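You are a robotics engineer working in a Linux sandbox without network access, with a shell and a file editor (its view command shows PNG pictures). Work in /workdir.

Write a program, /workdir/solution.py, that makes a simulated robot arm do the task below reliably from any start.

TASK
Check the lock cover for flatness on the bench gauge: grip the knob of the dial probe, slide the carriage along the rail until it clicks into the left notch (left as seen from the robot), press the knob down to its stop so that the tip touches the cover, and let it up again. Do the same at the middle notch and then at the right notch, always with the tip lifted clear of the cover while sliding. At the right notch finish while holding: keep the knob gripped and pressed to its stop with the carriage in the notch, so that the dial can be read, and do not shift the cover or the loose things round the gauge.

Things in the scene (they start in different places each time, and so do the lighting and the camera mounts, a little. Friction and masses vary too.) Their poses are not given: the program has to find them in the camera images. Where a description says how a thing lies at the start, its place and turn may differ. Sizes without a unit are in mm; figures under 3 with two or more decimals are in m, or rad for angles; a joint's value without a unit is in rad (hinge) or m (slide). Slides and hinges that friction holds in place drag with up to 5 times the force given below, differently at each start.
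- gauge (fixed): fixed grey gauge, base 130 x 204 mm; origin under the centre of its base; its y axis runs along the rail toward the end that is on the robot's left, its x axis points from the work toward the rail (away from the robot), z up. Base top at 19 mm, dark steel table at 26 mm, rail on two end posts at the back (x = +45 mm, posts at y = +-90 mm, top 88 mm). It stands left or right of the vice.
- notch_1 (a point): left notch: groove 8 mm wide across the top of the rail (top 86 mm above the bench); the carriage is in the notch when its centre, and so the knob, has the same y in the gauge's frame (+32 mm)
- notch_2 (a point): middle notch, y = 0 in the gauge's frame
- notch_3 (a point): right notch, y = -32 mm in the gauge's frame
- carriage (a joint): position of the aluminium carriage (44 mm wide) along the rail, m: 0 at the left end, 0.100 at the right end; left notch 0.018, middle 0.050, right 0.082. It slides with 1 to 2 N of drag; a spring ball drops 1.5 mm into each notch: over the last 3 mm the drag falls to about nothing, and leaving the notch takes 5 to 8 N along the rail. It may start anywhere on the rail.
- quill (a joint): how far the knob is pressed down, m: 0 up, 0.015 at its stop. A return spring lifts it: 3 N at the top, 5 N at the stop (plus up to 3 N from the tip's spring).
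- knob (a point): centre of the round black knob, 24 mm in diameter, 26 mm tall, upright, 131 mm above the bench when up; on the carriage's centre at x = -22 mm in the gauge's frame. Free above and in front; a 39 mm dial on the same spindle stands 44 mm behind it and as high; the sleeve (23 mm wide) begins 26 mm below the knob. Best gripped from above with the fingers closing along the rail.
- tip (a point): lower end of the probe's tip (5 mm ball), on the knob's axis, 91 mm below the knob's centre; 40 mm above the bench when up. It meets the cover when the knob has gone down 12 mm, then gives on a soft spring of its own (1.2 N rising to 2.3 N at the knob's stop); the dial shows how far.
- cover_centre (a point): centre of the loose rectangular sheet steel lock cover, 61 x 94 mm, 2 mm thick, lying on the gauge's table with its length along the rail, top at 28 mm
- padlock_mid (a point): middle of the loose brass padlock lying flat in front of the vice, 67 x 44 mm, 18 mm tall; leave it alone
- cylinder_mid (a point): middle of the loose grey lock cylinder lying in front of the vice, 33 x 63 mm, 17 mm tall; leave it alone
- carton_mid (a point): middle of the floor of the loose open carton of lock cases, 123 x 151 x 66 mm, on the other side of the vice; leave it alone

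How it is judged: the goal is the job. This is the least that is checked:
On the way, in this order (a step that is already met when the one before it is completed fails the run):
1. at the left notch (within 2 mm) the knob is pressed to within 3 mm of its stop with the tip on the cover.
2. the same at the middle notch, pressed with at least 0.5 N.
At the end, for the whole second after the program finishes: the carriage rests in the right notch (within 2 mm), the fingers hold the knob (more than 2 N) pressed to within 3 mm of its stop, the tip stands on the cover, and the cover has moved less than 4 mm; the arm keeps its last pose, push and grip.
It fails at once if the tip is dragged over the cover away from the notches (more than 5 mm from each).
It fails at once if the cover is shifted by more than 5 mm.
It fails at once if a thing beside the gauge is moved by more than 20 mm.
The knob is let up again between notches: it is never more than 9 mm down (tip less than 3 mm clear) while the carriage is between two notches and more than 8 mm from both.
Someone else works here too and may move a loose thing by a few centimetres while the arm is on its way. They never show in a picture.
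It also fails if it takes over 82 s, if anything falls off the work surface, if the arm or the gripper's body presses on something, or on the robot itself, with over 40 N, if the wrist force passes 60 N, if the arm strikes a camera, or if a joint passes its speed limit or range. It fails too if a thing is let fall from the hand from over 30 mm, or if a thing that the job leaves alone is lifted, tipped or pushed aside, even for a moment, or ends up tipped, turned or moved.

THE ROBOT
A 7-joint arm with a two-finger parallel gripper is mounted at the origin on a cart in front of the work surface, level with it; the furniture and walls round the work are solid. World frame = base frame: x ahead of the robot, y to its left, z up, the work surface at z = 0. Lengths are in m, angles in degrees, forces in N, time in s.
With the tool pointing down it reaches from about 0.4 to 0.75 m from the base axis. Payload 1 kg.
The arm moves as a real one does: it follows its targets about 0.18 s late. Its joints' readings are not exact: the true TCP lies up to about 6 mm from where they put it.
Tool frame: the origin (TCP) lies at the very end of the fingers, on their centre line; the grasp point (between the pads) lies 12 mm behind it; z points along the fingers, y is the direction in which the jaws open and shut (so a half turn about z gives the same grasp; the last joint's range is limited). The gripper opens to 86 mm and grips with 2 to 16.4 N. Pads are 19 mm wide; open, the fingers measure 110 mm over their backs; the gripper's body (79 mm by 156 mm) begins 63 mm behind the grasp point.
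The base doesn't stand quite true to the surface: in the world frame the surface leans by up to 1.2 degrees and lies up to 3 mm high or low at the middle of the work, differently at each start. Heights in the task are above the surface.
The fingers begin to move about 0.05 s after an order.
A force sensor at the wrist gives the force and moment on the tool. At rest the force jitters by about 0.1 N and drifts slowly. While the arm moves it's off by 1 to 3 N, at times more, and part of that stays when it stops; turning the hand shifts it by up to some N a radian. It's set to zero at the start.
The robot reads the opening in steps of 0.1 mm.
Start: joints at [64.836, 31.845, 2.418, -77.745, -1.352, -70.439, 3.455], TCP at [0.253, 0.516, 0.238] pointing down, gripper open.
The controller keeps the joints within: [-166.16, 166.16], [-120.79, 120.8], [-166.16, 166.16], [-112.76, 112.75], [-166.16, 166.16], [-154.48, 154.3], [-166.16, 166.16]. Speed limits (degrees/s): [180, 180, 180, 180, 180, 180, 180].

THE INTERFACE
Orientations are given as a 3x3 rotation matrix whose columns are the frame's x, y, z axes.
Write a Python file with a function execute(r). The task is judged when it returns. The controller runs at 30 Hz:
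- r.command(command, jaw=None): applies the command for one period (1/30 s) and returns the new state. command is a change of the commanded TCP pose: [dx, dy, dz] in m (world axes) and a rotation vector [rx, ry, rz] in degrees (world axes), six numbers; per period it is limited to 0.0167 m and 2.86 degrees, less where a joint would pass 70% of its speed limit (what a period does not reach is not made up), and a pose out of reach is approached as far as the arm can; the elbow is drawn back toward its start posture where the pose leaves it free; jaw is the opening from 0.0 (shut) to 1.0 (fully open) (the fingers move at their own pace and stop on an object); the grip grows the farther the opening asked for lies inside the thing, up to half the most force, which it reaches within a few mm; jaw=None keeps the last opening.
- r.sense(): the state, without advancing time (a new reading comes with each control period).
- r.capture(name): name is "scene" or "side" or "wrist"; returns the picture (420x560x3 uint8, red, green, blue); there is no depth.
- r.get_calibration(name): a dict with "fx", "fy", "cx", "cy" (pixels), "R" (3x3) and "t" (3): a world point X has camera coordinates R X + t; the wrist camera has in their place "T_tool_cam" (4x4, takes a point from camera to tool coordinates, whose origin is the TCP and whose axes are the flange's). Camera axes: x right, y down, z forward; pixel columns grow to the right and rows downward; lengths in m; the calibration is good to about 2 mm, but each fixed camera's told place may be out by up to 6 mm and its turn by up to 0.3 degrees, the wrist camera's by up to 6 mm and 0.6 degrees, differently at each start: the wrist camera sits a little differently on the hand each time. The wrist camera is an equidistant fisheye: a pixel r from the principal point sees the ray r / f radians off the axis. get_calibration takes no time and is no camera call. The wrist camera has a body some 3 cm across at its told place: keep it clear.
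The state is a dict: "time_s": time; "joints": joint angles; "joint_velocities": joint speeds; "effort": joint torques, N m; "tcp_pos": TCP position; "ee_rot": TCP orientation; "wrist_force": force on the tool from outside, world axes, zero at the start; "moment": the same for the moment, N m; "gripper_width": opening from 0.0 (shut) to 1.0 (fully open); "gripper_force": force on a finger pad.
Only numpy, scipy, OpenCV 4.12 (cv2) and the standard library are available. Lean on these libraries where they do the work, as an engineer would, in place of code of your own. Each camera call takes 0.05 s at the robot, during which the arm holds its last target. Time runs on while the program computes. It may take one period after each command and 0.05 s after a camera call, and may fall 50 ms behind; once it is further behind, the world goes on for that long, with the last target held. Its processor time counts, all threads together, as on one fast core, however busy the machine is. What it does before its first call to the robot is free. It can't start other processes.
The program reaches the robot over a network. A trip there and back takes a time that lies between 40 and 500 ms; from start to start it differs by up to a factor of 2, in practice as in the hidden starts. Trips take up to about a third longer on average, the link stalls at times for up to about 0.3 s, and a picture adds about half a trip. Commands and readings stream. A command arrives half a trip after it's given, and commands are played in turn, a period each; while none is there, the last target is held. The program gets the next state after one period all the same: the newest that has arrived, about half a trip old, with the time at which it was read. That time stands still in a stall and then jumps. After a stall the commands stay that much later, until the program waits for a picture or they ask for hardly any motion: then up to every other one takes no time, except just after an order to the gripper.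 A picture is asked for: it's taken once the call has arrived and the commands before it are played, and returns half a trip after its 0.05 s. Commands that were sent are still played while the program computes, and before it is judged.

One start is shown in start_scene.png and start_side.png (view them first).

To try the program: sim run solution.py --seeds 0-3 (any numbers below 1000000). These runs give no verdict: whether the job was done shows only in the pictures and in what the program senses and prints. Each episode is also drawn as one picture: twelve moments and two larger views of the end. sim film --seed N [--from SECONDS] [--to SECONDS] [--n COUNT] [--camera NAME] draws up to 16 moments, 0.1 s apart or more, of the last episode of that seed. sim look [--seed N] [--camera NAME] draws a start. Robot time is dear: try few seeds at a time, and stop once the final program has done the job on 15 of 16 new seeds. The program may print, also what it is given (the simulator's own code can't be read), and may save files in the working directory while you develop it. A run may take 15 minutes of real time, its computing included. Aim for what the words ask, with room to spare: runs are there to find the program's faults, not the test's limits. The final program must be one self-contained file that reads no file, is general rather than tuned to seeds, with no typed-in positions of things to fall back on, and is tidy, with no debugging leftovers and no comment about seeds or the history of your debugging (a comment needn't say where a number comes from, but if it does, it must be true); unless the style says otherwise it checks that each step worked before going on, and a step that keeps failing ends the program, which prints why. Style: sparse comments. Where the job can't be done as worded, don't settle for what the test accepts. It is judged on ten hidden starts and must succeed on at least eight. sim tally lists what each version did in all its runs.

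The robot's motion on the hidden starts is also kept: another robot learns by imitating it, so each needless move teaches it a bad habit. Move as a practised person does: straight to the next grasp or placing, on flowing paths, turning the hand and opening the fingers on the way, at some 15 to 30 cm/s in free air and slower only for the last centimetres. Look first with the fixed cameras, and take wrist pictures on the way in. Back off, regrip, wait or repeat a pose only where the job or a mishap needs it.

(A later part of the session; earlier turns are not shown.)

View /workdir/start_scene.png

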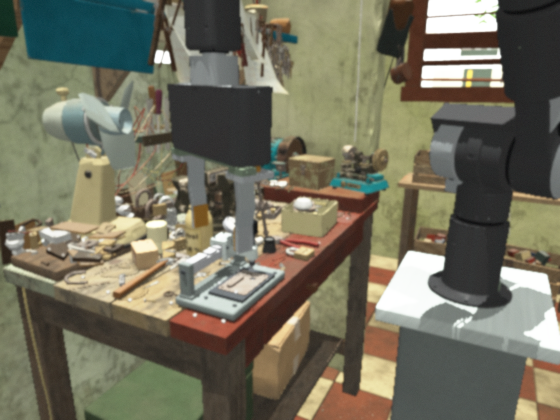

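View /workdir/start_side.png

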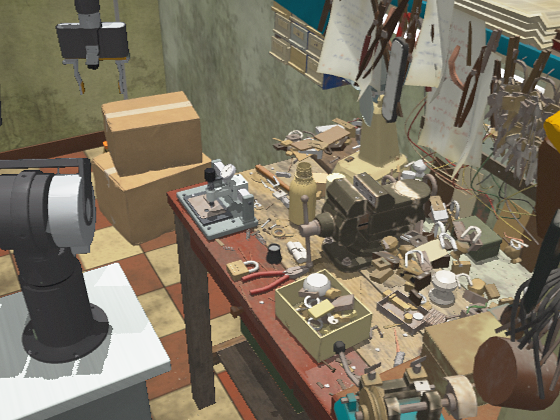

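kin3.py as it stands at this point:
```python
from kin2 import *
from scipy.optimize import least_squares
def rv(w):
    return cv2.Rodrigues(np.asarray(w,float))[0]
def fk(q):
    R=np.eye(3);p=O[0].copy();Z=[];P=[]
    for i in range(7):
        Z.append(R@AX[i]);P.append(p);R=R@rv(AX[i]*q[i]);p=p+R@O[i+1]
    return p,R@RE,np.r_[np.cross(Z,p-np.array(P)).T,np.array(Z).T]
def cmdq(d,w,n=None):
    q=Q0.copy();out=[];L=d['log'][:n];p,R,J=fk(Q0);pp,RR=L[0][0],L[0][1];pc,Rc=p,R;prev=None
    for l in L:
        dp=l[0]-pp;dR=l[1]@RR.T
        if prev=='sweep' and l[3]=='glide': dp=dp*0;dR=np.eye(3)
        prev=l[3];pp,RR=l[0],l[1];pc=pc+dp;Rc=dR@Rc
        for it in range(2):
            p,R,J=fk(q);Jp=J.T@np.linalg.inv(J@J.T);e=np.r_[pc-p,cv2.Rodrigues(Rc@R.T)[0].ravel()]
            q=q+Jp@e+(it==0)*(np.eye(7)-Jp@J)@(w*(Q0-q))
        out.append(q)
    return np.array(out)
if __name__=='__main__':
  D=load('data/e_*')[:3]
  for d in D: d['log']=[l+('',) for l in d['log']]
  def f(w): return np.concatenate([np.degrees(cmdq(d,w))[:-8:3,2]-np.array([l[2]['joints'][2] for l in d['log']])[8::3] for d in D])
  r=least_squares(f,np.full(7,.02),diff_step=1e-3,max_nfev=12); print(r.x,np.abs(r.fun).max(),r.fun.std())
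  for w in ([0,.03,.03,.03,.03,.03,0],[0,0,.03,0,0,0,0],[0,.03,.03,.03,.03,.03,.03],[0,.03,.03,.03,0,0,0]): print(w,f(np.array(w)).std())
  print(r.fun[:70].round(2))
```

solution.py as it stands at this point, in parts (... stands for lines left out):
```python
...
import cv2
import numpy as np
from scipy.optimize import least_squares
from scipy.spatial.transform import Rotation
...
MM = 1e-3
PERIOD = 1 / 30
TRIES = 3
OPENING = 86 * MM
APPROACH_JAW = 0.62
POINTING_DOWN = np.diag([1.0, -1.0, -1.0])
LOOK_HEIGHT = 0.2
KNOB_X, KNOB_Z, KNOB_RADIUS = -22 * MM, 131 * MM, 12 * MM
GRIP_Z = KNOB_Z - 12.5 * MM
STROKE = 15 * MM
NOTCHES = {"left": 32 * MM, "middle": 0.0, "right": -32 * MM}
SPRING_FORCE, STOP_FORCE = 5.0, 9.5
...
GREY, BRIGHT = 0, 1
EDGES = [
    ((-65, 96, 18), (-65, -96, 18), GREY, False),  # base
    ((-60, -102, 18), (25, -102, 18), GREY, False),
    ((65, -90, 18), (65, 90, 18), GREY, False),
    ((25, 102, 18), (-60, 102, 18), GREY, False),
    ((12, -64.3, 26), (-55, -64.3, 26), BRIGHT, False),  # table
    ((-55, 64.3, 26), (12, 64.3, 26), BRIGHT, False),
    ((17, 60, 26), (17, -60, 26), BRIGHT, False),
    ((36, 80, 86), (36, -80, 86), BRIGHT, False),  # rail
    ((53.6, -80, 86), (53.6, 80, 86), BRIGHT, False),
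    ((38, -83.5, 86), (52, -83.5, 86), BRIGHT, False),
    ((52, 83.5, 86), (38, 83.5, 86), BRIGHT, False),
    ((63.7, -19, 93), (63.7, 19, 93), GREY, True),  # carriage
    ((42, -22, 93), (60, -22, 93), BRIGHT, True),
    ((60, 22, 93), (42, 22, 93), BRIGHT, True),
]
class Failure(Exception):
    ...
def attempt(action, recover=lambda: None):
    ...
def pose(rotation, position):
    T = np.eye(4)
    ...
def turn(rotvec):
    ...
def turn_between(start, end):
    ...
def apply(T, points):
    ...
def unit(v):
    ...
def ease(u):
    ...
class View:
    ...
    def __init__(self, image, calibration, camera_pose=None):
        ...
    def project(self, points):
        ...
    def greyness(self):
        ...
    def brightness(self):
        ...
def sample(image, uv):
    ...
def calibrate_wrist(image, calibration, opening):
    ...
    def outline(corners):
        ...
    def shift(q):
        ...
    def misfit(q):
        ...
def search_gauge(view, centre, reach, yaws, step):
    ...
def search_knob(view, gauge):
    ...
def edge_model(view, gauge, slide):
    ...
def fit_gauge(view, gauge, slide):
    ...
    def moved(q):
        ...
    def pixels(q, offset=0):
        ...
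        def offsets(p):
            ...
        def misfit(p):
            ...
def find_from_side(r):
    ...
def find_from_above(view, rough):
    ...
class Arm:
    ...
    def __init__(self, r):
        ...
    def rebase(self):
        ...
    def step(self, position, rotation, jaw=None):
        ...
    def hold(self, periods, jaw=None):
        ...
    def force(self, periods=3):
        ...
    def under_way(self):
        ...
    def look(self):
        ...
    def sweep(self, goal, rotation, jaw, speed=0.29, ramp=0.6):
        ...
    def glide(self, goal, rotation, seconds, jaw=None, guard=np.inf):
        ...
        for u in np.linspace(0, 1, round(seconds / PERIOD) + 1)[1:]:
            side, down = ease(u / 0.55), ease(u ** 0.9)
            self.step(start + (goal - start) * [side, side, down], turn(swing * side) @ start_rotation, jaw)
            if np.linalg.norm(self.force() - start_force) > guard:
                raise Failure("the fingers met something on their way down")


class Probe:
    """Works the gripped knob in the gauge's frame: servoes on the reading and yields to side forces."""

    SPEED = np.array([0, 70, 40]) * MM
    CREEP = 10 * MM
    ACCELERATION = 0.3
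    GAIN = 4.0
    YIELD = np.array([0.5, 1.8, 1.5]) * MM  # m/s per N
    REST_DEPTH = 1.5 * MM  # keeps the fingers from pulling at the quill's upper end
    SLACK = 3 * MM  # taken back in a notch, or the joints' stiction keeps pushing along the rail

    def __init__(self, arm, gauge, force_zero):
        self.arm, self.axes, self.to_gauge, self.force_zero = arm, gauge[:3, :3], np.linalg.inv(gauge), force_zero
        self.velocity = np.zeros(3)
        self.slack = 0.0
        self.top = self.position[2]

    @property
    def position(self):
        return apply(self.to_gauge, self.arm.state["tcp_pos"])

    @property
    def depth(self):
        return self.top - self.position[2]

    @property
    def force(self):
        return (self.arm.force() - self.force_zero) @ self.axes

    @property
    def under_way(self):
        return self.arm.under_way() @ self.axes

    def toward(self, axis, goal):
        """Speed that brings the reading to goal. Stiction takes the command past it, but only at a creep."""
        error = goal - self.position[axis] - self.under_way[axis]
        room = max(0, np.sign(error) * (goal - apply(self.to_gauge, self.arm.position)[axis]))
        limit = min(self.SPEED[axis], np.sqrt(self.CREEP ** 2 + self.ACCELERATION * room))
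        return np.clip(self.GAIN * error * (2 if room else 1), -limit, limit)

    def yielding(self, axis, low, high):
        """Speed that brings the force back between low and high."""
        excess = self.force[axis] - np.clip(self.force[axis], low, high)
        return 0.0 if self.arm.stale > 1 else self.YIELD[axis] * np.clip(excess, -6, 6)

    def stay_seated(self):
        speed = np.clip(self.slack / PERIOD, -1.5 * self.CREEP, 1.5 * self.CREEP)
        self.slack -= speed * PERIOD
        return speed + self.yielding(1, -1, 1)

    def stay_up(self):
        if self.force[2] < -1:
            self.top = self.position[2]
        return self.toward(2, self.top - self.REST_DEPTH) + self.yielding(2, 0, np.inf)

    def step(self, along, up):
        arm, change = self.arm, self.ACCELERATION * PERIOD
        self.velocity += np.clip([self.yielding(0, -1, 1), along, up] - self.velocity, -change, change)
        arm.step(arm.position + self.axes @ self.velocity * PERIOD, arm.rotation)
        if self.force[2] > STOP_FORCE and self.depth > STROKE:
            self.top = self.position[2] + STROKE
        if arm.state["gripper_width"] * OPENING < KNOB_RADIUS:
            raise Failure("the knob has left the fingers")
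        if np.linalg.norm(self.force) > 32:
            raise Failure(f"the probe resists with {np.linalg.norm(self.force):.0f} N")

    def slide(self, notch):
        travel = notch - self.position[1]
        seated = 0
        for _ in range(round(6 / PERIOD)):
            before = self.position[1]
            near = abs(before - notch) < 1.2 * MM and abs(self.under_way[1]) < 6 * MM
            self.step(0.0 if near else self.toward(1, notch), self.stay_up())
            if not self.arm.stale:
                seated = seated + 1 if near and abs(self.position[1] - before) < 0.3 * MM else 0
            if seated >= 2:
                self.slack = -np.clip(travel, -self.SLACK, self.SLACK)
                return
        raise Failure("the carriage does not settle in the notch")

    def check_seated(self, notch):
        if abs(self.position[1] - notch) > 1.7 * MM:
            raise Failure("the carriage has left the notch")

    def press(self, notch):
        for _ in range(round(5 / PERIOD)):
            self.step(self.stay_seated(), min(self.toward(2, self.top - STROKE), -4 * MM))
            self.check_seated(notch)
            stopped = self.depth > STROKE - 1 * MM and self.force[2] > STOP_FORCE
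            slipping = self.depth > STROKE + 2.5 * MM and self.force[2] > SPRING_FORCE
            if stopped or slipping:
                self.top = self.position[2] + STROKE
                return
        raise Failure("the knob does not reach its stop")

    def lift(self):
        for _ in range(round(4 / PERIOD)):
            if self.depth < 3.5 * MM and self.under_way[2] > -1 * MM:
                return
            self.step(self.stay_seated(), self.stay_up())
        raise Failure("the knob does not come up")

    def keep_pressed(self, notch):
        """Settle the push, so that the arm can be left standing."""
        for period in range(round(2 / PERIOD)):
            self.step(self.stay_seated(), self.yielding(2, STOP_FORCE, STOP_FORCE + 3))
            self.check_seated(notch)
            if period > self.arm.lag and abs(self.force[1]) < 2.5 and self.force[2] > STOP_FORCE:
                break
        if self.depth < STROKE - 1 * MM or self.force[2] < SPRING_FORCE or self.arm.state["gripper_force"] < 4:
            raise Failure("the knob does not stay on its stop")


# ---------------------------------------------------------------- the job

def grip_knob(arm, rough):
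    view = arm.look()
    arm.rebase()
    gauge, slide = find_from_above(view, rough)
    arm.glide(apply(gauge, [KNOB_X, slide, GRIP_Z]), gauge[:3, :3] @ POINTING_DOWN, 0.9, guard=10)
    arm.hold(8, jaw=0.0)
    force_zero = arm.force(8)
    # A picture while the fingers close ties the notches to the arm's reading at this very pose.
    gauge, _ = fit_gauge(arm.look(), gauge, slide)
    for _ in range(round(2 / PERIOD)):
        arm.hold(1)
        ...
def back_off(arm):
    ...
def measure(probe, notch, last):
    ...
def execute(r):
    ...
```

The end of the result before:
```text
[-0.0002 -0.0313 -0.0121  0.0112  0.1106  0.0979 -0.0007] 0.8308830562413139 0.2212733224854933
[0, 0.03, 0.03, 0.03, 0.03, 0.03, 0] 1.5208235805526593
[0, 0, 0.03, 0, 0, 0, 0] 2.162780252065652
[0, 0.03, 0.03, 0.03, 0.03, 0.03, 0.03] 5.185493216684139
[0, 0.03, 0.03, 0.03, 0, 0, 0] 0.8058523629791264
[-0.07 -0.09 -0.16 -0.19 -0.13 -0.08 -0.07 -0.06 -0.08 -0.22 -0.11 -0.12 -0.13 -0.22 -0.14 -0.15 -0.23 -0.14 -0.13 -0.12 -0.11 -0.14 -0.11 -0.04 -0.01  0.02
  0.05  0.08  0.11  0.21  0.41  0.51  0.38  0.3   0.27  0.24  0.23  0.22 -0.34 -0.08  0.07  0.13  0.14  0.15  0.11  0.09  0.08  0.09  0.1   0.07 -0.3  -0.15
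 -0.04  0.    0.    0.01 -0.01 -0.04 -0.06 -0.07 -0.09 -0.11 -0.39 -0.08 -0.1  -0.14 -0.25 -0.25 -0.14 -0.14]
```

```bash
cd /workdir; cat > kin4.py <<'E'
from kin3 import *
from scipy.signal import lfilter
D=load('data/f_*')
W=np.array([-0.0002,-0.0313,-0.0121,0.0112,0.1106,0.0979,-0.0007])
out=[]
for d in D:
    L=d['log'];G=d['G'];t=np.array([l[2]['time_s'] for l in L]);Q=np.radians([l[2]['joints'] for l in L]);T=np.array([l[2]['effort'] for l in L]);F=np.array([l[2]['wrist_force'] for l in L])
    qc=cmdq(d,W); V=np.radians([l[2]['joint_velocities'] for l in L])
    # command clock: pauses at pictures
    a=.7; qf=lfilter([1-a],[1,-a],qc-qc[0],axis=0)+qc[0]
    tc=t+0.0; e=np.array([np.interp(t-.2,tc,qf[:,j]) for j in range(7)]).T-Q
    m=t>5.8; e-=e[np.argmax(t>6.8)]
    ser=[('F',F[m]@G[:3,:3])]
    for j,kp in ((0,900),(1,1500),(2,900),(3,800),(4,250)):
        ser.append(('j%d  Kp*e(red) tau(green) diff(blue)'%(j+1),np.clip(np.c_[kp*e[m,j],T[m,j]-T[m,j][0],T[m,j]-T[m,j][0]-kp*e[m,j]],-30,30)))
    out.append(plot(t[m],ser,h=165))
cv2.imwrite('m.png',np.vstack(out))
E
python3 kin4.py
```

View /workdir/m.png

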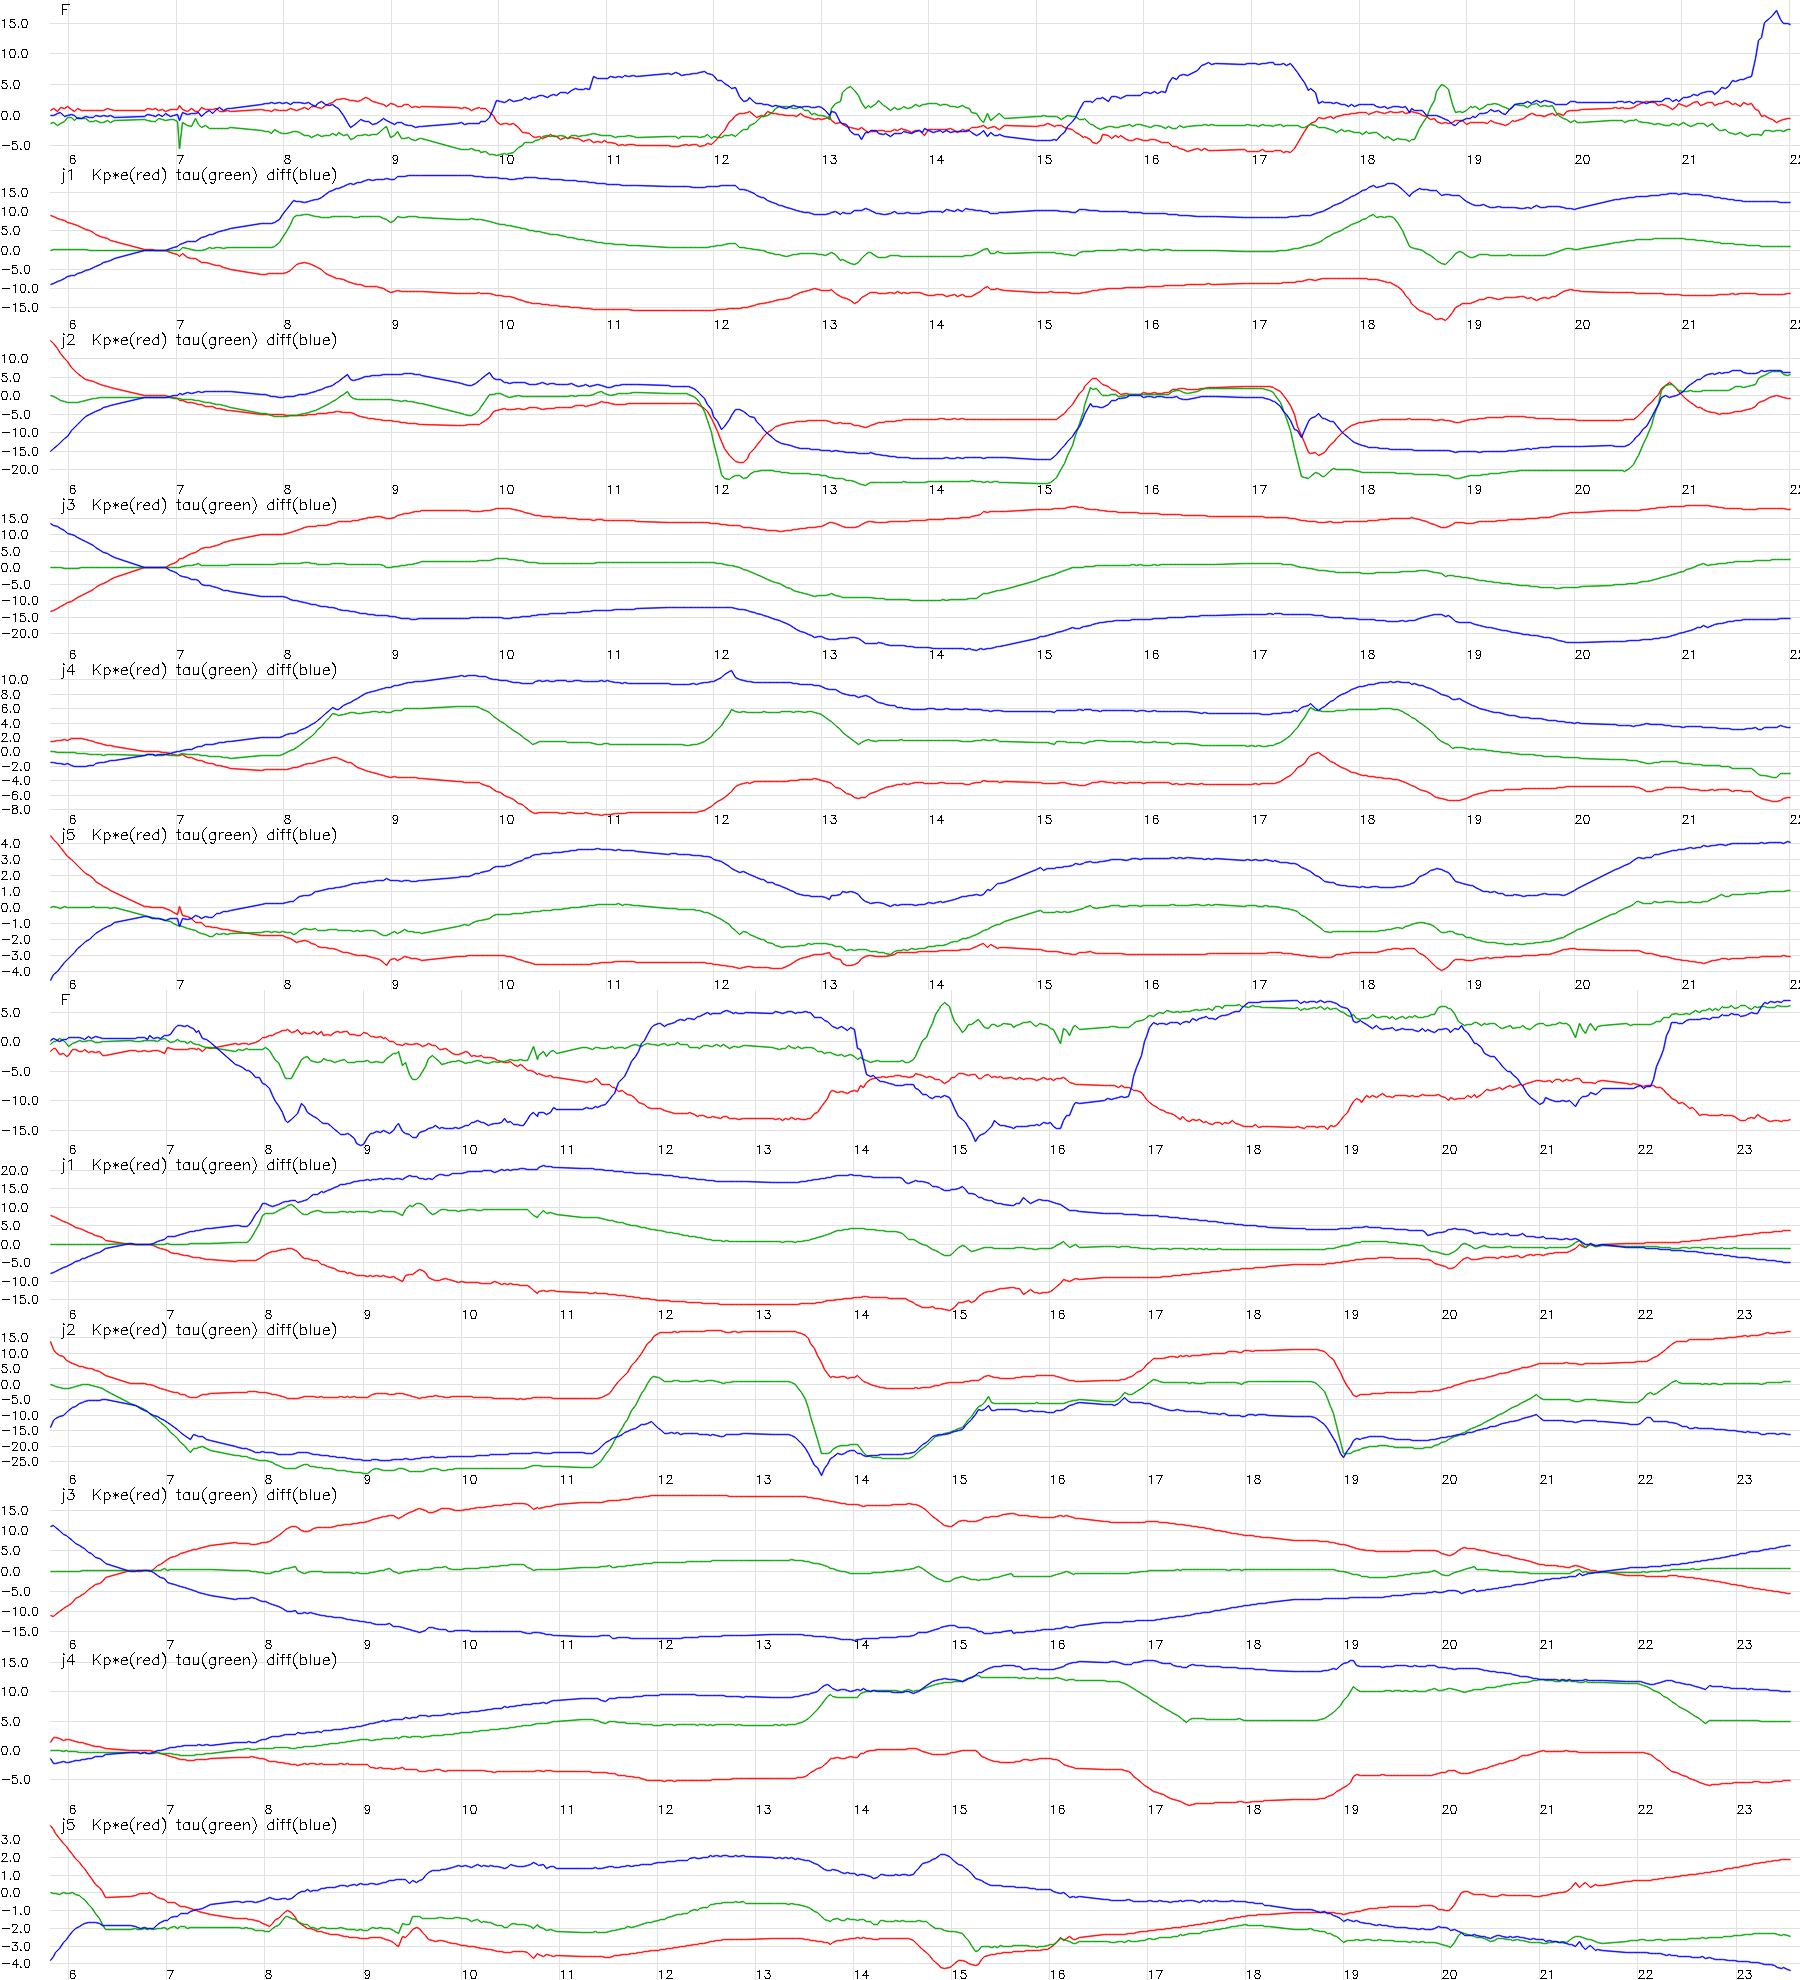

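```bash
cd /workdir; python3 - <<'E'
s=open('solution.py').read()
a=s.index('class Probe:'); b=s.index('# ---------------------------------------------------------------- the job')
s=s[:a]+'''class Probe:
    """Works the gripped knob in the gauge's frame: servoes on the reading and yields to side forces."""

    SPEED = np.array([0, 70, 22]) * MM
    CREEP = 10 * MM
    ACCELERATION = 0.3
    GAIN = 4.0
    YIELD = np.array([0.3, 0.8, 1.5]) * MM  # m/s per N
    # The wrist's joints stick far less than the arm's, so the hand also yields by swinging about the wrist.
    SWING = np.array([0.4, 1.2]) * MM  # m/s per N
    WRIST = 0.31
    REST_DEPTH = 1.5 * MM  # keeps the fingers from pulling at the quill's upper end

    def __init__(self, arm, gauge, force_zero):
        self.arm, self.axes, self.to_gauge, self.force_zero = arm, gauge[:3, :3], np.linalg.inv(gauge), force_zero
        self.upright = arm.rotation
        self.velocity = np.zeros(3)
        self.swing = np.zeros(2)
        self.top = self.position[2]

    @property
    def position(self):
        return apply(self.to_gauge, self.arm.state["tcp_pos"])

    @property
    def depth(self):
        return self.top - self.position[2]

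    @property
    def force(self):
        return (self.arm.force() - self.force_zero) @ self.axes

    @property
    def under_way(self):
        return self.arm.under_way() @ self.axes

    def toward(self, axis, goal):
        """Speed that brings the reading to goal. Stiction takes the command past it, but only at a creep."""
        error = goal - self.position[axis] - self.under_way[axis]
        room = max(0, np.sign(error) * (goal - apply(self.to_gauge, self.arm.position)[axis]))
        limit = min(self.SPEED[axis], np.sqrt(self.CREEP ** 2 + self.ACCELERATION * room))
        return np.clip(self.GAIN * error * (2 if room else 1), -limit, limit)

    def excess(self, axis, low=-0.5, high=0.5):
        force = self.force[axis]
        return 0.0 if self.arm.stale > 1 else np.clip(force - np.clip(force, low, high), -6, 6)

    def stay_up(self):
        if self.force[2] < -1:
            self.top = self.position[2]
        return self.toward(2, self.top - self.REST_DEPTH) + self.YIELD[2] * self.excess(2, 0, np.inf)

    def step(self, up, along=None):
        """One period at the given speeds. Without a speed along the rail the carriage is left to its notch."""
        arm, change = self.arm, self.ACCELERATION * PERIOD
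        side = np.array([self.excess(0), self.excess(1)])
        wanted = np.r_[self.YIELD[:2] * side, up]
        swing = np.clip(self.swing + (self.SWING * side - 0.5 * self.swing) * PERIOD, -6 * MM, 6 * MM)
        if along is None:
            wanted[2] *= np.interp(abs(self.force[1]), [1.8, 3.3], [1, 0.1])
        else:
            wanted[1], swing[1] = along, 0.9 * self.swing[1]
        self.velocity += np.clip(wanted - self.velocity, -change, change)
        move = self.velocity * PERIOD + np.r_[swing - self.swing, 0]
        self.swing = swing
        arm.step(arm.position + self.axes @ move, turn(self.axes @ [swing[1], -swing[0], 0] / self.WRIST) @ self.upright)

        if self.force[2] > STOP_FORCE and self.depth > STROKE:
            self.top = self.position[2] + STROKE
        if arm.state["gripper_width"] * OPENING < KNOB_RADIUS:
            raise Failure("the knob has left the fingers")
        if np.linalg.norm(self.force) > 32:
            raise Failure(f"the probe resists with {np.linalg.norm(self.force):.0f} N")

    def slide(self, notch):
        seated = 0
        for _ in range(round(6 / PERIOD)):
            before = self.position[1]
            near = abs(before - notch) < 1.2 * MM and abs(self.under_way[1]) < 6 * MM
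            self.step(self.stay_up(), None if near else self.toward(1, notch))
            if not self.arm.stale:
                seated = seated + 1 if near and abs(self.position[1] - before) < 0.3 * MM else 0
            if seated >= 2:
                return
        raise Failure("the carriage does not settle in the notch")

    def check_seated(self, notch):
        if abs(self.position[1] - notch) > 1.7 * MM:
            raise Failure("the carriage has left the notch")

    def press(self, notch):
        for _ in range(round(7 / PERIOD)):
            self.step(min(self.toward(2, self.top - STROKE), -4 * MM))
            self.check_seated(notch)
            stopped = self.depth > STROKE - 1 * MM and self.force[2] > STOP_FORCE
            slipping = self.depth > STROKE + 2.5 * MM and self.force[2] > SPRING_FORCE
            if stopped or slipping:
                self.top = self.position[2] + STROKE
                return
        raise Failure("the knob does not reach its stop")

    def lift(self):
        for _ in range(round(7 / PERIOD)):
            if self.depth < 3.5 * MM and self.under_way[2] > -1 * MM:
                return
            self.step(self.stay_up())
        raise Failure("the knob does not come up")

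    def keep_pressed(self, notch):
        """Settle the push, so that the arm can be left standing."""
        for period in range(round(2 / PERIOD)):
            self.step(self.YIELD[2] * self.excess(2, STOP_FORCE, STOP_FORCE + 2))
            self.check_seated(notch)
            if period > self.arm.lag and abs(self.force[1]) < 2 and self.force[2] > STOP_FORCE:
                break
        if self.depth < STROKE - 1 * MM or self.force[2] < SPRING_FORCE or self.arm.state["gripper_force"] < 4:
            raise Failure("the knob does not stay on its stop")


'''+s[b:]
open('solution.py','w').write(s)
E
cat > go.sh <<'E'
cat solution.py tail.txt > dev.py && sim run dev.py --seeds $1 | grep -E "seed.*(ran|fail)|Try|Stop|peaks|lag|rror"; python3 rep.py $2
E
sh go.sh 1-3 3
```

View /workdir/m.png

```text
seed 1: ran (21.08 s)
  peaks (forces smoothed over 0.04 s; joint_speed as a share of its limit): {'wrist_N': 17.69, 'joint_speed': 0.17}
    lag 9 zero [-1.4  0.1  0.3] gauge [ 0.453 -0.237 -0.003]
seed 2: ran (27.07 s)
  peaks (forces smoothed over 0.04 s; joint_speed as a share of its limit): {'wrist_N': 15.99, 'joint_speed': 0.17}
    Trying again: the carriage has left the notch
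    Trying again: the carriage has left the notch
    lag 10 zero [-0.9 -0.1 -0.1] gauge [ 0.456 -0.228 -0.007]
seed 3: ran (22.47 s)
  peaks (forces smoothed over 0.04 s; joint_speed as a share of its limit): {'wrist_N': 15.35, 'joint_speed': 0.17}
    lag 9 zero [ 0.2 -0.5 -0.8] gauge [ 0.462 -0.237 -0.006]
[ 0.45 -0.24] y0 -33 t 18.3 pressFy -3.9..5.4 dy 0.5 Fz -4.8..16.7 Fx 6 slideFy 7.7 depth 3.0 after Fy 1.8 Fz 13.9..16.7 z 101.5 ev 9
[ 0.46 -0.24] y0 -47 t 19.7 pressFy -5.4..5.9 dy 0.7 Fz -7.8..14.8 Fx 6 slideFy 7.7 depth 2.6 after Fy 1.3 Fz 12.7..14.7 z 100.6 ev 9
[ 0.46 -0.23] y0 -37 t 24.2 pressFy -4.2..4.5 dy 5.4 Fz -8.3..15.9 Fx 7 slideFy 5.7 depth 3.6 after Fy 0.5 Fz 13.0..15.9 z 99.7 ev 13
```

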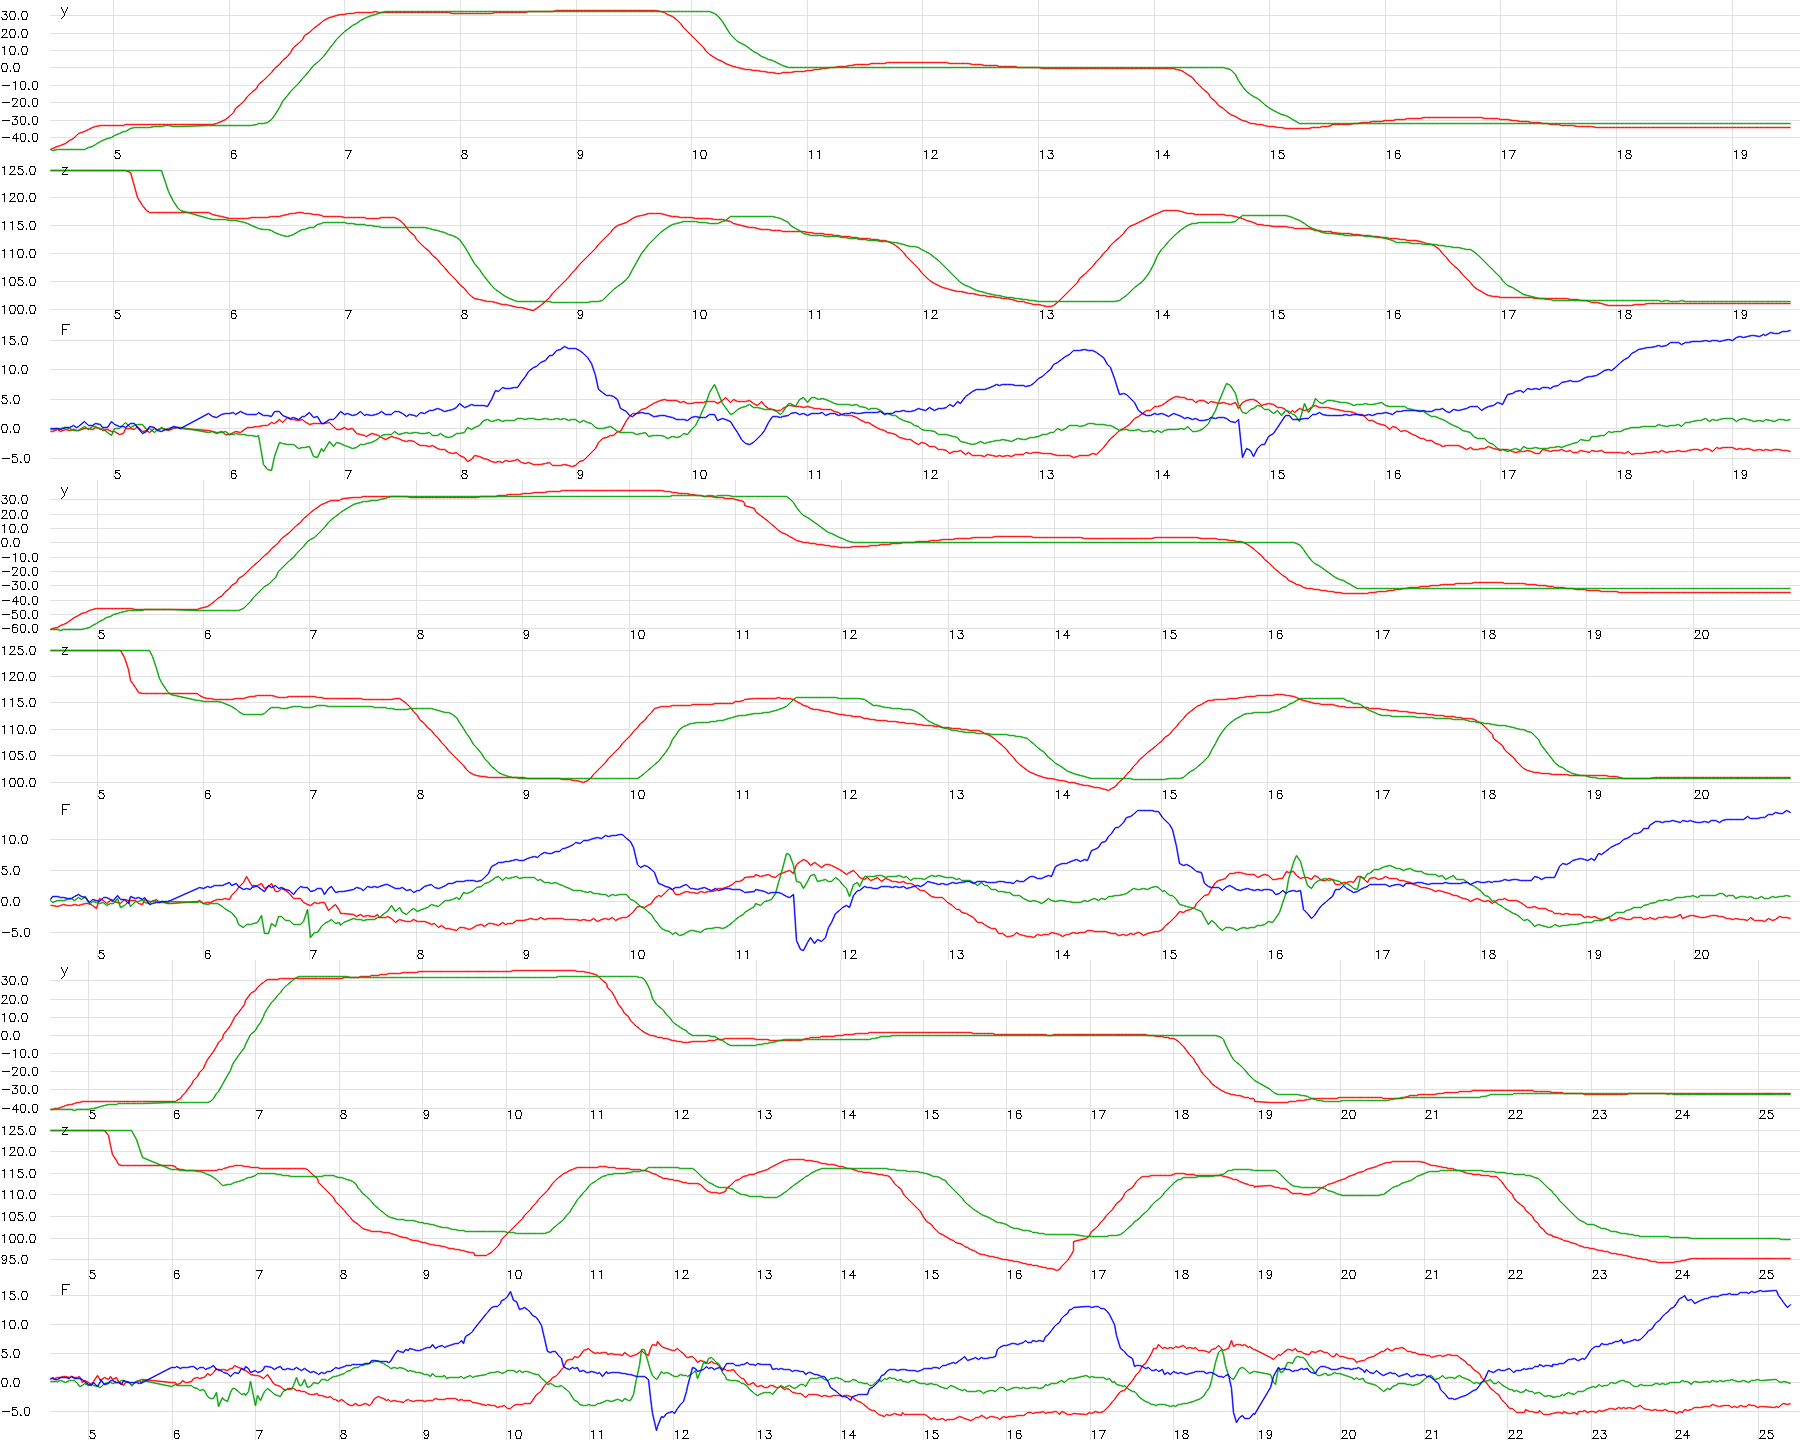

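```bash
cd /workdir; python3 - <<'E'
s=open('solution.py').read()
a=s.index('class Probe:'); b=s.index('# ---------------------------------------------------------------- the job')
s=s[:a]+'''class Probe:
    """Works the gripped knob in the gauge's frame.

    The joints stick, so a command neither arrives in full nor stops pushing by itself: moves are trimmed
    on the reading, and the command gives way to forces across the rail and in a notch.
    """

    SPEED = np.array([20, 70, 25]) * MM
    CREEP = 10 * MM
    ACCELERATION = 0.3
    GIVE = np.array([0.4, 0.8, 0.4]) * MM  # per N
    REST_DEPTH = 1.5 * MM  # keeps the fingers from pulling at the quill's upper end

    def __init__(self, arm, gauge, force_zero):
        self.arm, self.axes, self.to_gauge, self.force_zero = arm, gauge[:3, :3], np.linalg.inv(gauge), force_zero
        self.velocity = np.zeros(3)
        self.seat, self.top = self.position[1:]
        self.relief = 0.0

    @property
    def position(self):
        return apply(self.to_gauge, self.arm.state["tcp_pos"])

    @property
    def commanded(self):
        return apply(self.to_gauge, self.arm.position)

    @property
    def under_way(self):
        return self.arm.under_way() @ self.axes

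    @property
    def depth(self):
        return self.top - self.position[2]

    @property
    def force(self):
        return (self.arm.force() - self.force_zero) @ self.axes

    def step(self, z, y=None):
        """One period toward height z and place y. Without y the carriage is left to its notch."""
        arm, force, speed = self.arm, self.force, self.SPEED.copy()
        if y is None:
            self.relief += (0.7 * MM * force[1] - 0.5 * self.relief) * PERIOD
            y = self.seat + self.GIVE[1] * np.clip(force[1], -6, 6) + self.relief
            # A stroke loads the notch sideways, so it waits for that load to be relieved.
            speed[1:] = 25 * MM, speed[2] * np.interp(abs(force[1]), [2.2, 3.7], [1, 0.15])
        error = np.array([self.position[0] + self.GIVE[0] * np.clip(force[0], -8, 8), y, z]) - self.commanded
        wanted = np.sign(error) * np.min([speed, np.sqrt(self.ACCELERATION * abs(error)), abs(error) / 0.1], axis=0)
        self.velocity += np.clip(wanted - self.velocity, -self.ACCELERATION * PERIOD, self.ACCELERATION * PERIOD)
        arm.step(arm.position + self.axes @ self.velocity * PERIOD, arm.rotation)

        # The ends of the quill's travel show where the fingers sit on the knob.
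        if self.force[2] > STOP_FORCE and self.depth > STROKE:
            self.top = self.position[2] + STROKE
        elif self.force[2] < -2 and self.depth < 3 * MM:
            self.top = self.position[2]
        if arm.state["gripper_width"] * OPENING < KNOB_RADIUS:
            raise Failure("the knob has left the fingers")
        if np.linalg.norm(self.force) > 32:
            raise Failure(f"the probe resists with {np.linalg.norm(self.force):.0f} N")

    def approach(self, axis, goal, patience, seconds=7, least_creep=0.0):
        """Aims along an axis: goal at first, creeping on once the command has waited there for `patience` periods."""
        aim, waited = goal, 0
        for _ in range(round(seconds / PERIOD)):
            if abs(aim - self.commanded[axis]) < 1.5 * MM and not self.arm.stale:
                waited += 1
                if waited > patience:
                    creep = np.clip(4 * (goal - self.position[axis] - self.under_way[axis]), -self.CREEP, self.CREEP)
                    aim += (min(creep, -least_creep) if least_creep else creep) * PERIOD
            yield aim

    def rest_height(self):
        sag = max(0, self.depth - 3.5 * MM)
        return self.top - self.REST_DEPTH + sag + self.GIVE[2] * np.clip(self.force[2], -6, 0)

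    def slide(self, notch):
        seated = 0
        for y in self.approach(1, notch, self.arm.lag + 3):
            before = self.position[1]
            self.step(self.rest_height(), y)
            if not self.arm.stale:
                still = abs(self.position[1] - before) < 0.3 * MM and abs(self.under_way[1]) < 6 * MM
                seated = seated + 1 if still and abs(self.position[1] - notch) < 1.2 * MM else 0
            if seated >= 2:
                self.seat, self.relief = self.position[1], 0.0
                return
        raise Failure("the carriage does not settle in the notch")

    def check_seated(self, notch):
        if abs(self.position[1] - notch) > 1.7 * MM:
            raise Failure("the carriage has left the notch")

    def press(self, notch):
        for z in self.approach(2, self.top - STROKE, 0, least_creep=4 * MM):
            self.step(z)
            self.check_seated(notch)
            stopped = self.depth > STROKE - 1 * MM and self.force[2] > STOP_FORCE
            slipping = self.depth > STROKE + 2.5 * MM and self.force[2] > SPRING_FORCE
            if stopped or slipping:
                self.top = self.position[2] + STROKE
                return
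        raise Failure("the knob does not reach its stop")

    def lift(self):
        for z in self.approach(2, self.top - self.REST_DEPTH, self.arm.lag // 2):
            if self.depth < 4 * MM and self.commanded[2] > self.top - 4 * MM:
                return
            self.step(z)
        raise Failure("the knob does not come up")

    def keep_pressed(self, notch):
        """Settle the push, so that the arm can be left standing."""
        z = self.commanded[2]
        for period in range(round(2 / PERIOD)):
            push = self.force[2]
            z += 1.5 * MM * (push - np.clip(push, STOP_FORCE, STOP_FORCE + 2)) * PERIOD
            self.step(z)
            self.check_seated(notch)
            if period > self.arm.lag and abs(self.force[1]) < 2 and push > STOP_FORCE:
                break
        if self.depth < STROKE - 1 * MM or self.force[2] < SPRING_FORCE or self.arm.state["gripper_force"] < 4:
            raise Failure("the knob does not stay on its stop")


'''+s[b:]
open('solution.py','w').write(s)
E
sh go.sh 0-3 4
```

View /workdir/m.png

```text
seed 0: ran (16.83 s, 0.05 s of it while the program computed)
  peaks (forces smoothed over 0.04 s; joint_speed as a share of its limit): {'wrist_N': 16.89, 'joint_speed': 0.13}
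    lag 9 zero [ 0.9 -0.7 -0.6] gauge [0.457 0.238 0.003]
seed 1: ran (18.14 s)
  peaks (forces smoothed over 0.04 s; joint_speed as a share of its limit): {'wrist_N': 18.26, 'joint_speed': 0.17}
    lag 9 zero [-1.4  0.1  0.3] gauge [ 0.453 -0.237 -0.003]
seed 2: ran (19.03 s)
  peaks (forces smoothed over 0.04 s; joint_speed as a share of its limit): {'wrist_N': 16.49, 'joint_speed': 0.17}
    lag 10 zero [-0.9 -0.1 -0.1] gauge [ 0.456 -0.228 -0.007]
seed 3: ran (20.24 s, 0.05 s of it while the program computed)
  peaks (forces smoothed over 0.04 s; joint_speed as a share of its limit): {'wrist_N': 16.94, 'joint_speed': 0.17}
    lag 9 zero [ 0.2 -0.6 -0.7] gauge [ 0.462 -0.237 -0.006]
[ 0.45 -0.24] y0 -33 t 15.4 pressFy -2.8..3.6 dy 0.5 Fz 1.2..17.5 Fx 5 slideFy 7.9 depth 4.8 after Fy 2.1 Fz 15.7..17.5 z 100.8 ev 9
[0.46 0.24] y0 12 t 14.0 pressFy -4.6..2.9 dy 0.7 Fz 1.4..17.4 Fx 5 slideFy 6.7 depth 3.4 after Fy 2.2 Fz 14.0..17.4 z 101.4 ev 9
[ 0.46 -0.23] y0 -37 t 16.2 pressFy -3.3..3.7 dy 0.4 Fz -2.1..16.6 Fx 5 slideFy 5.4 depth 4.9 after Fy 2.0 Fz 13.8..16.6 z 98.6 ev 9
[ 0.46 -0.24] y0 -47 t 17.5 pressFy -4.6..4.4 dy 0.6 Fz -3.7..17.3 Fx 5 slideFy 7.6 depth 4.1 after Fy 2.3 Fz 15.1..17.3 z 99.0 ev 9
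```

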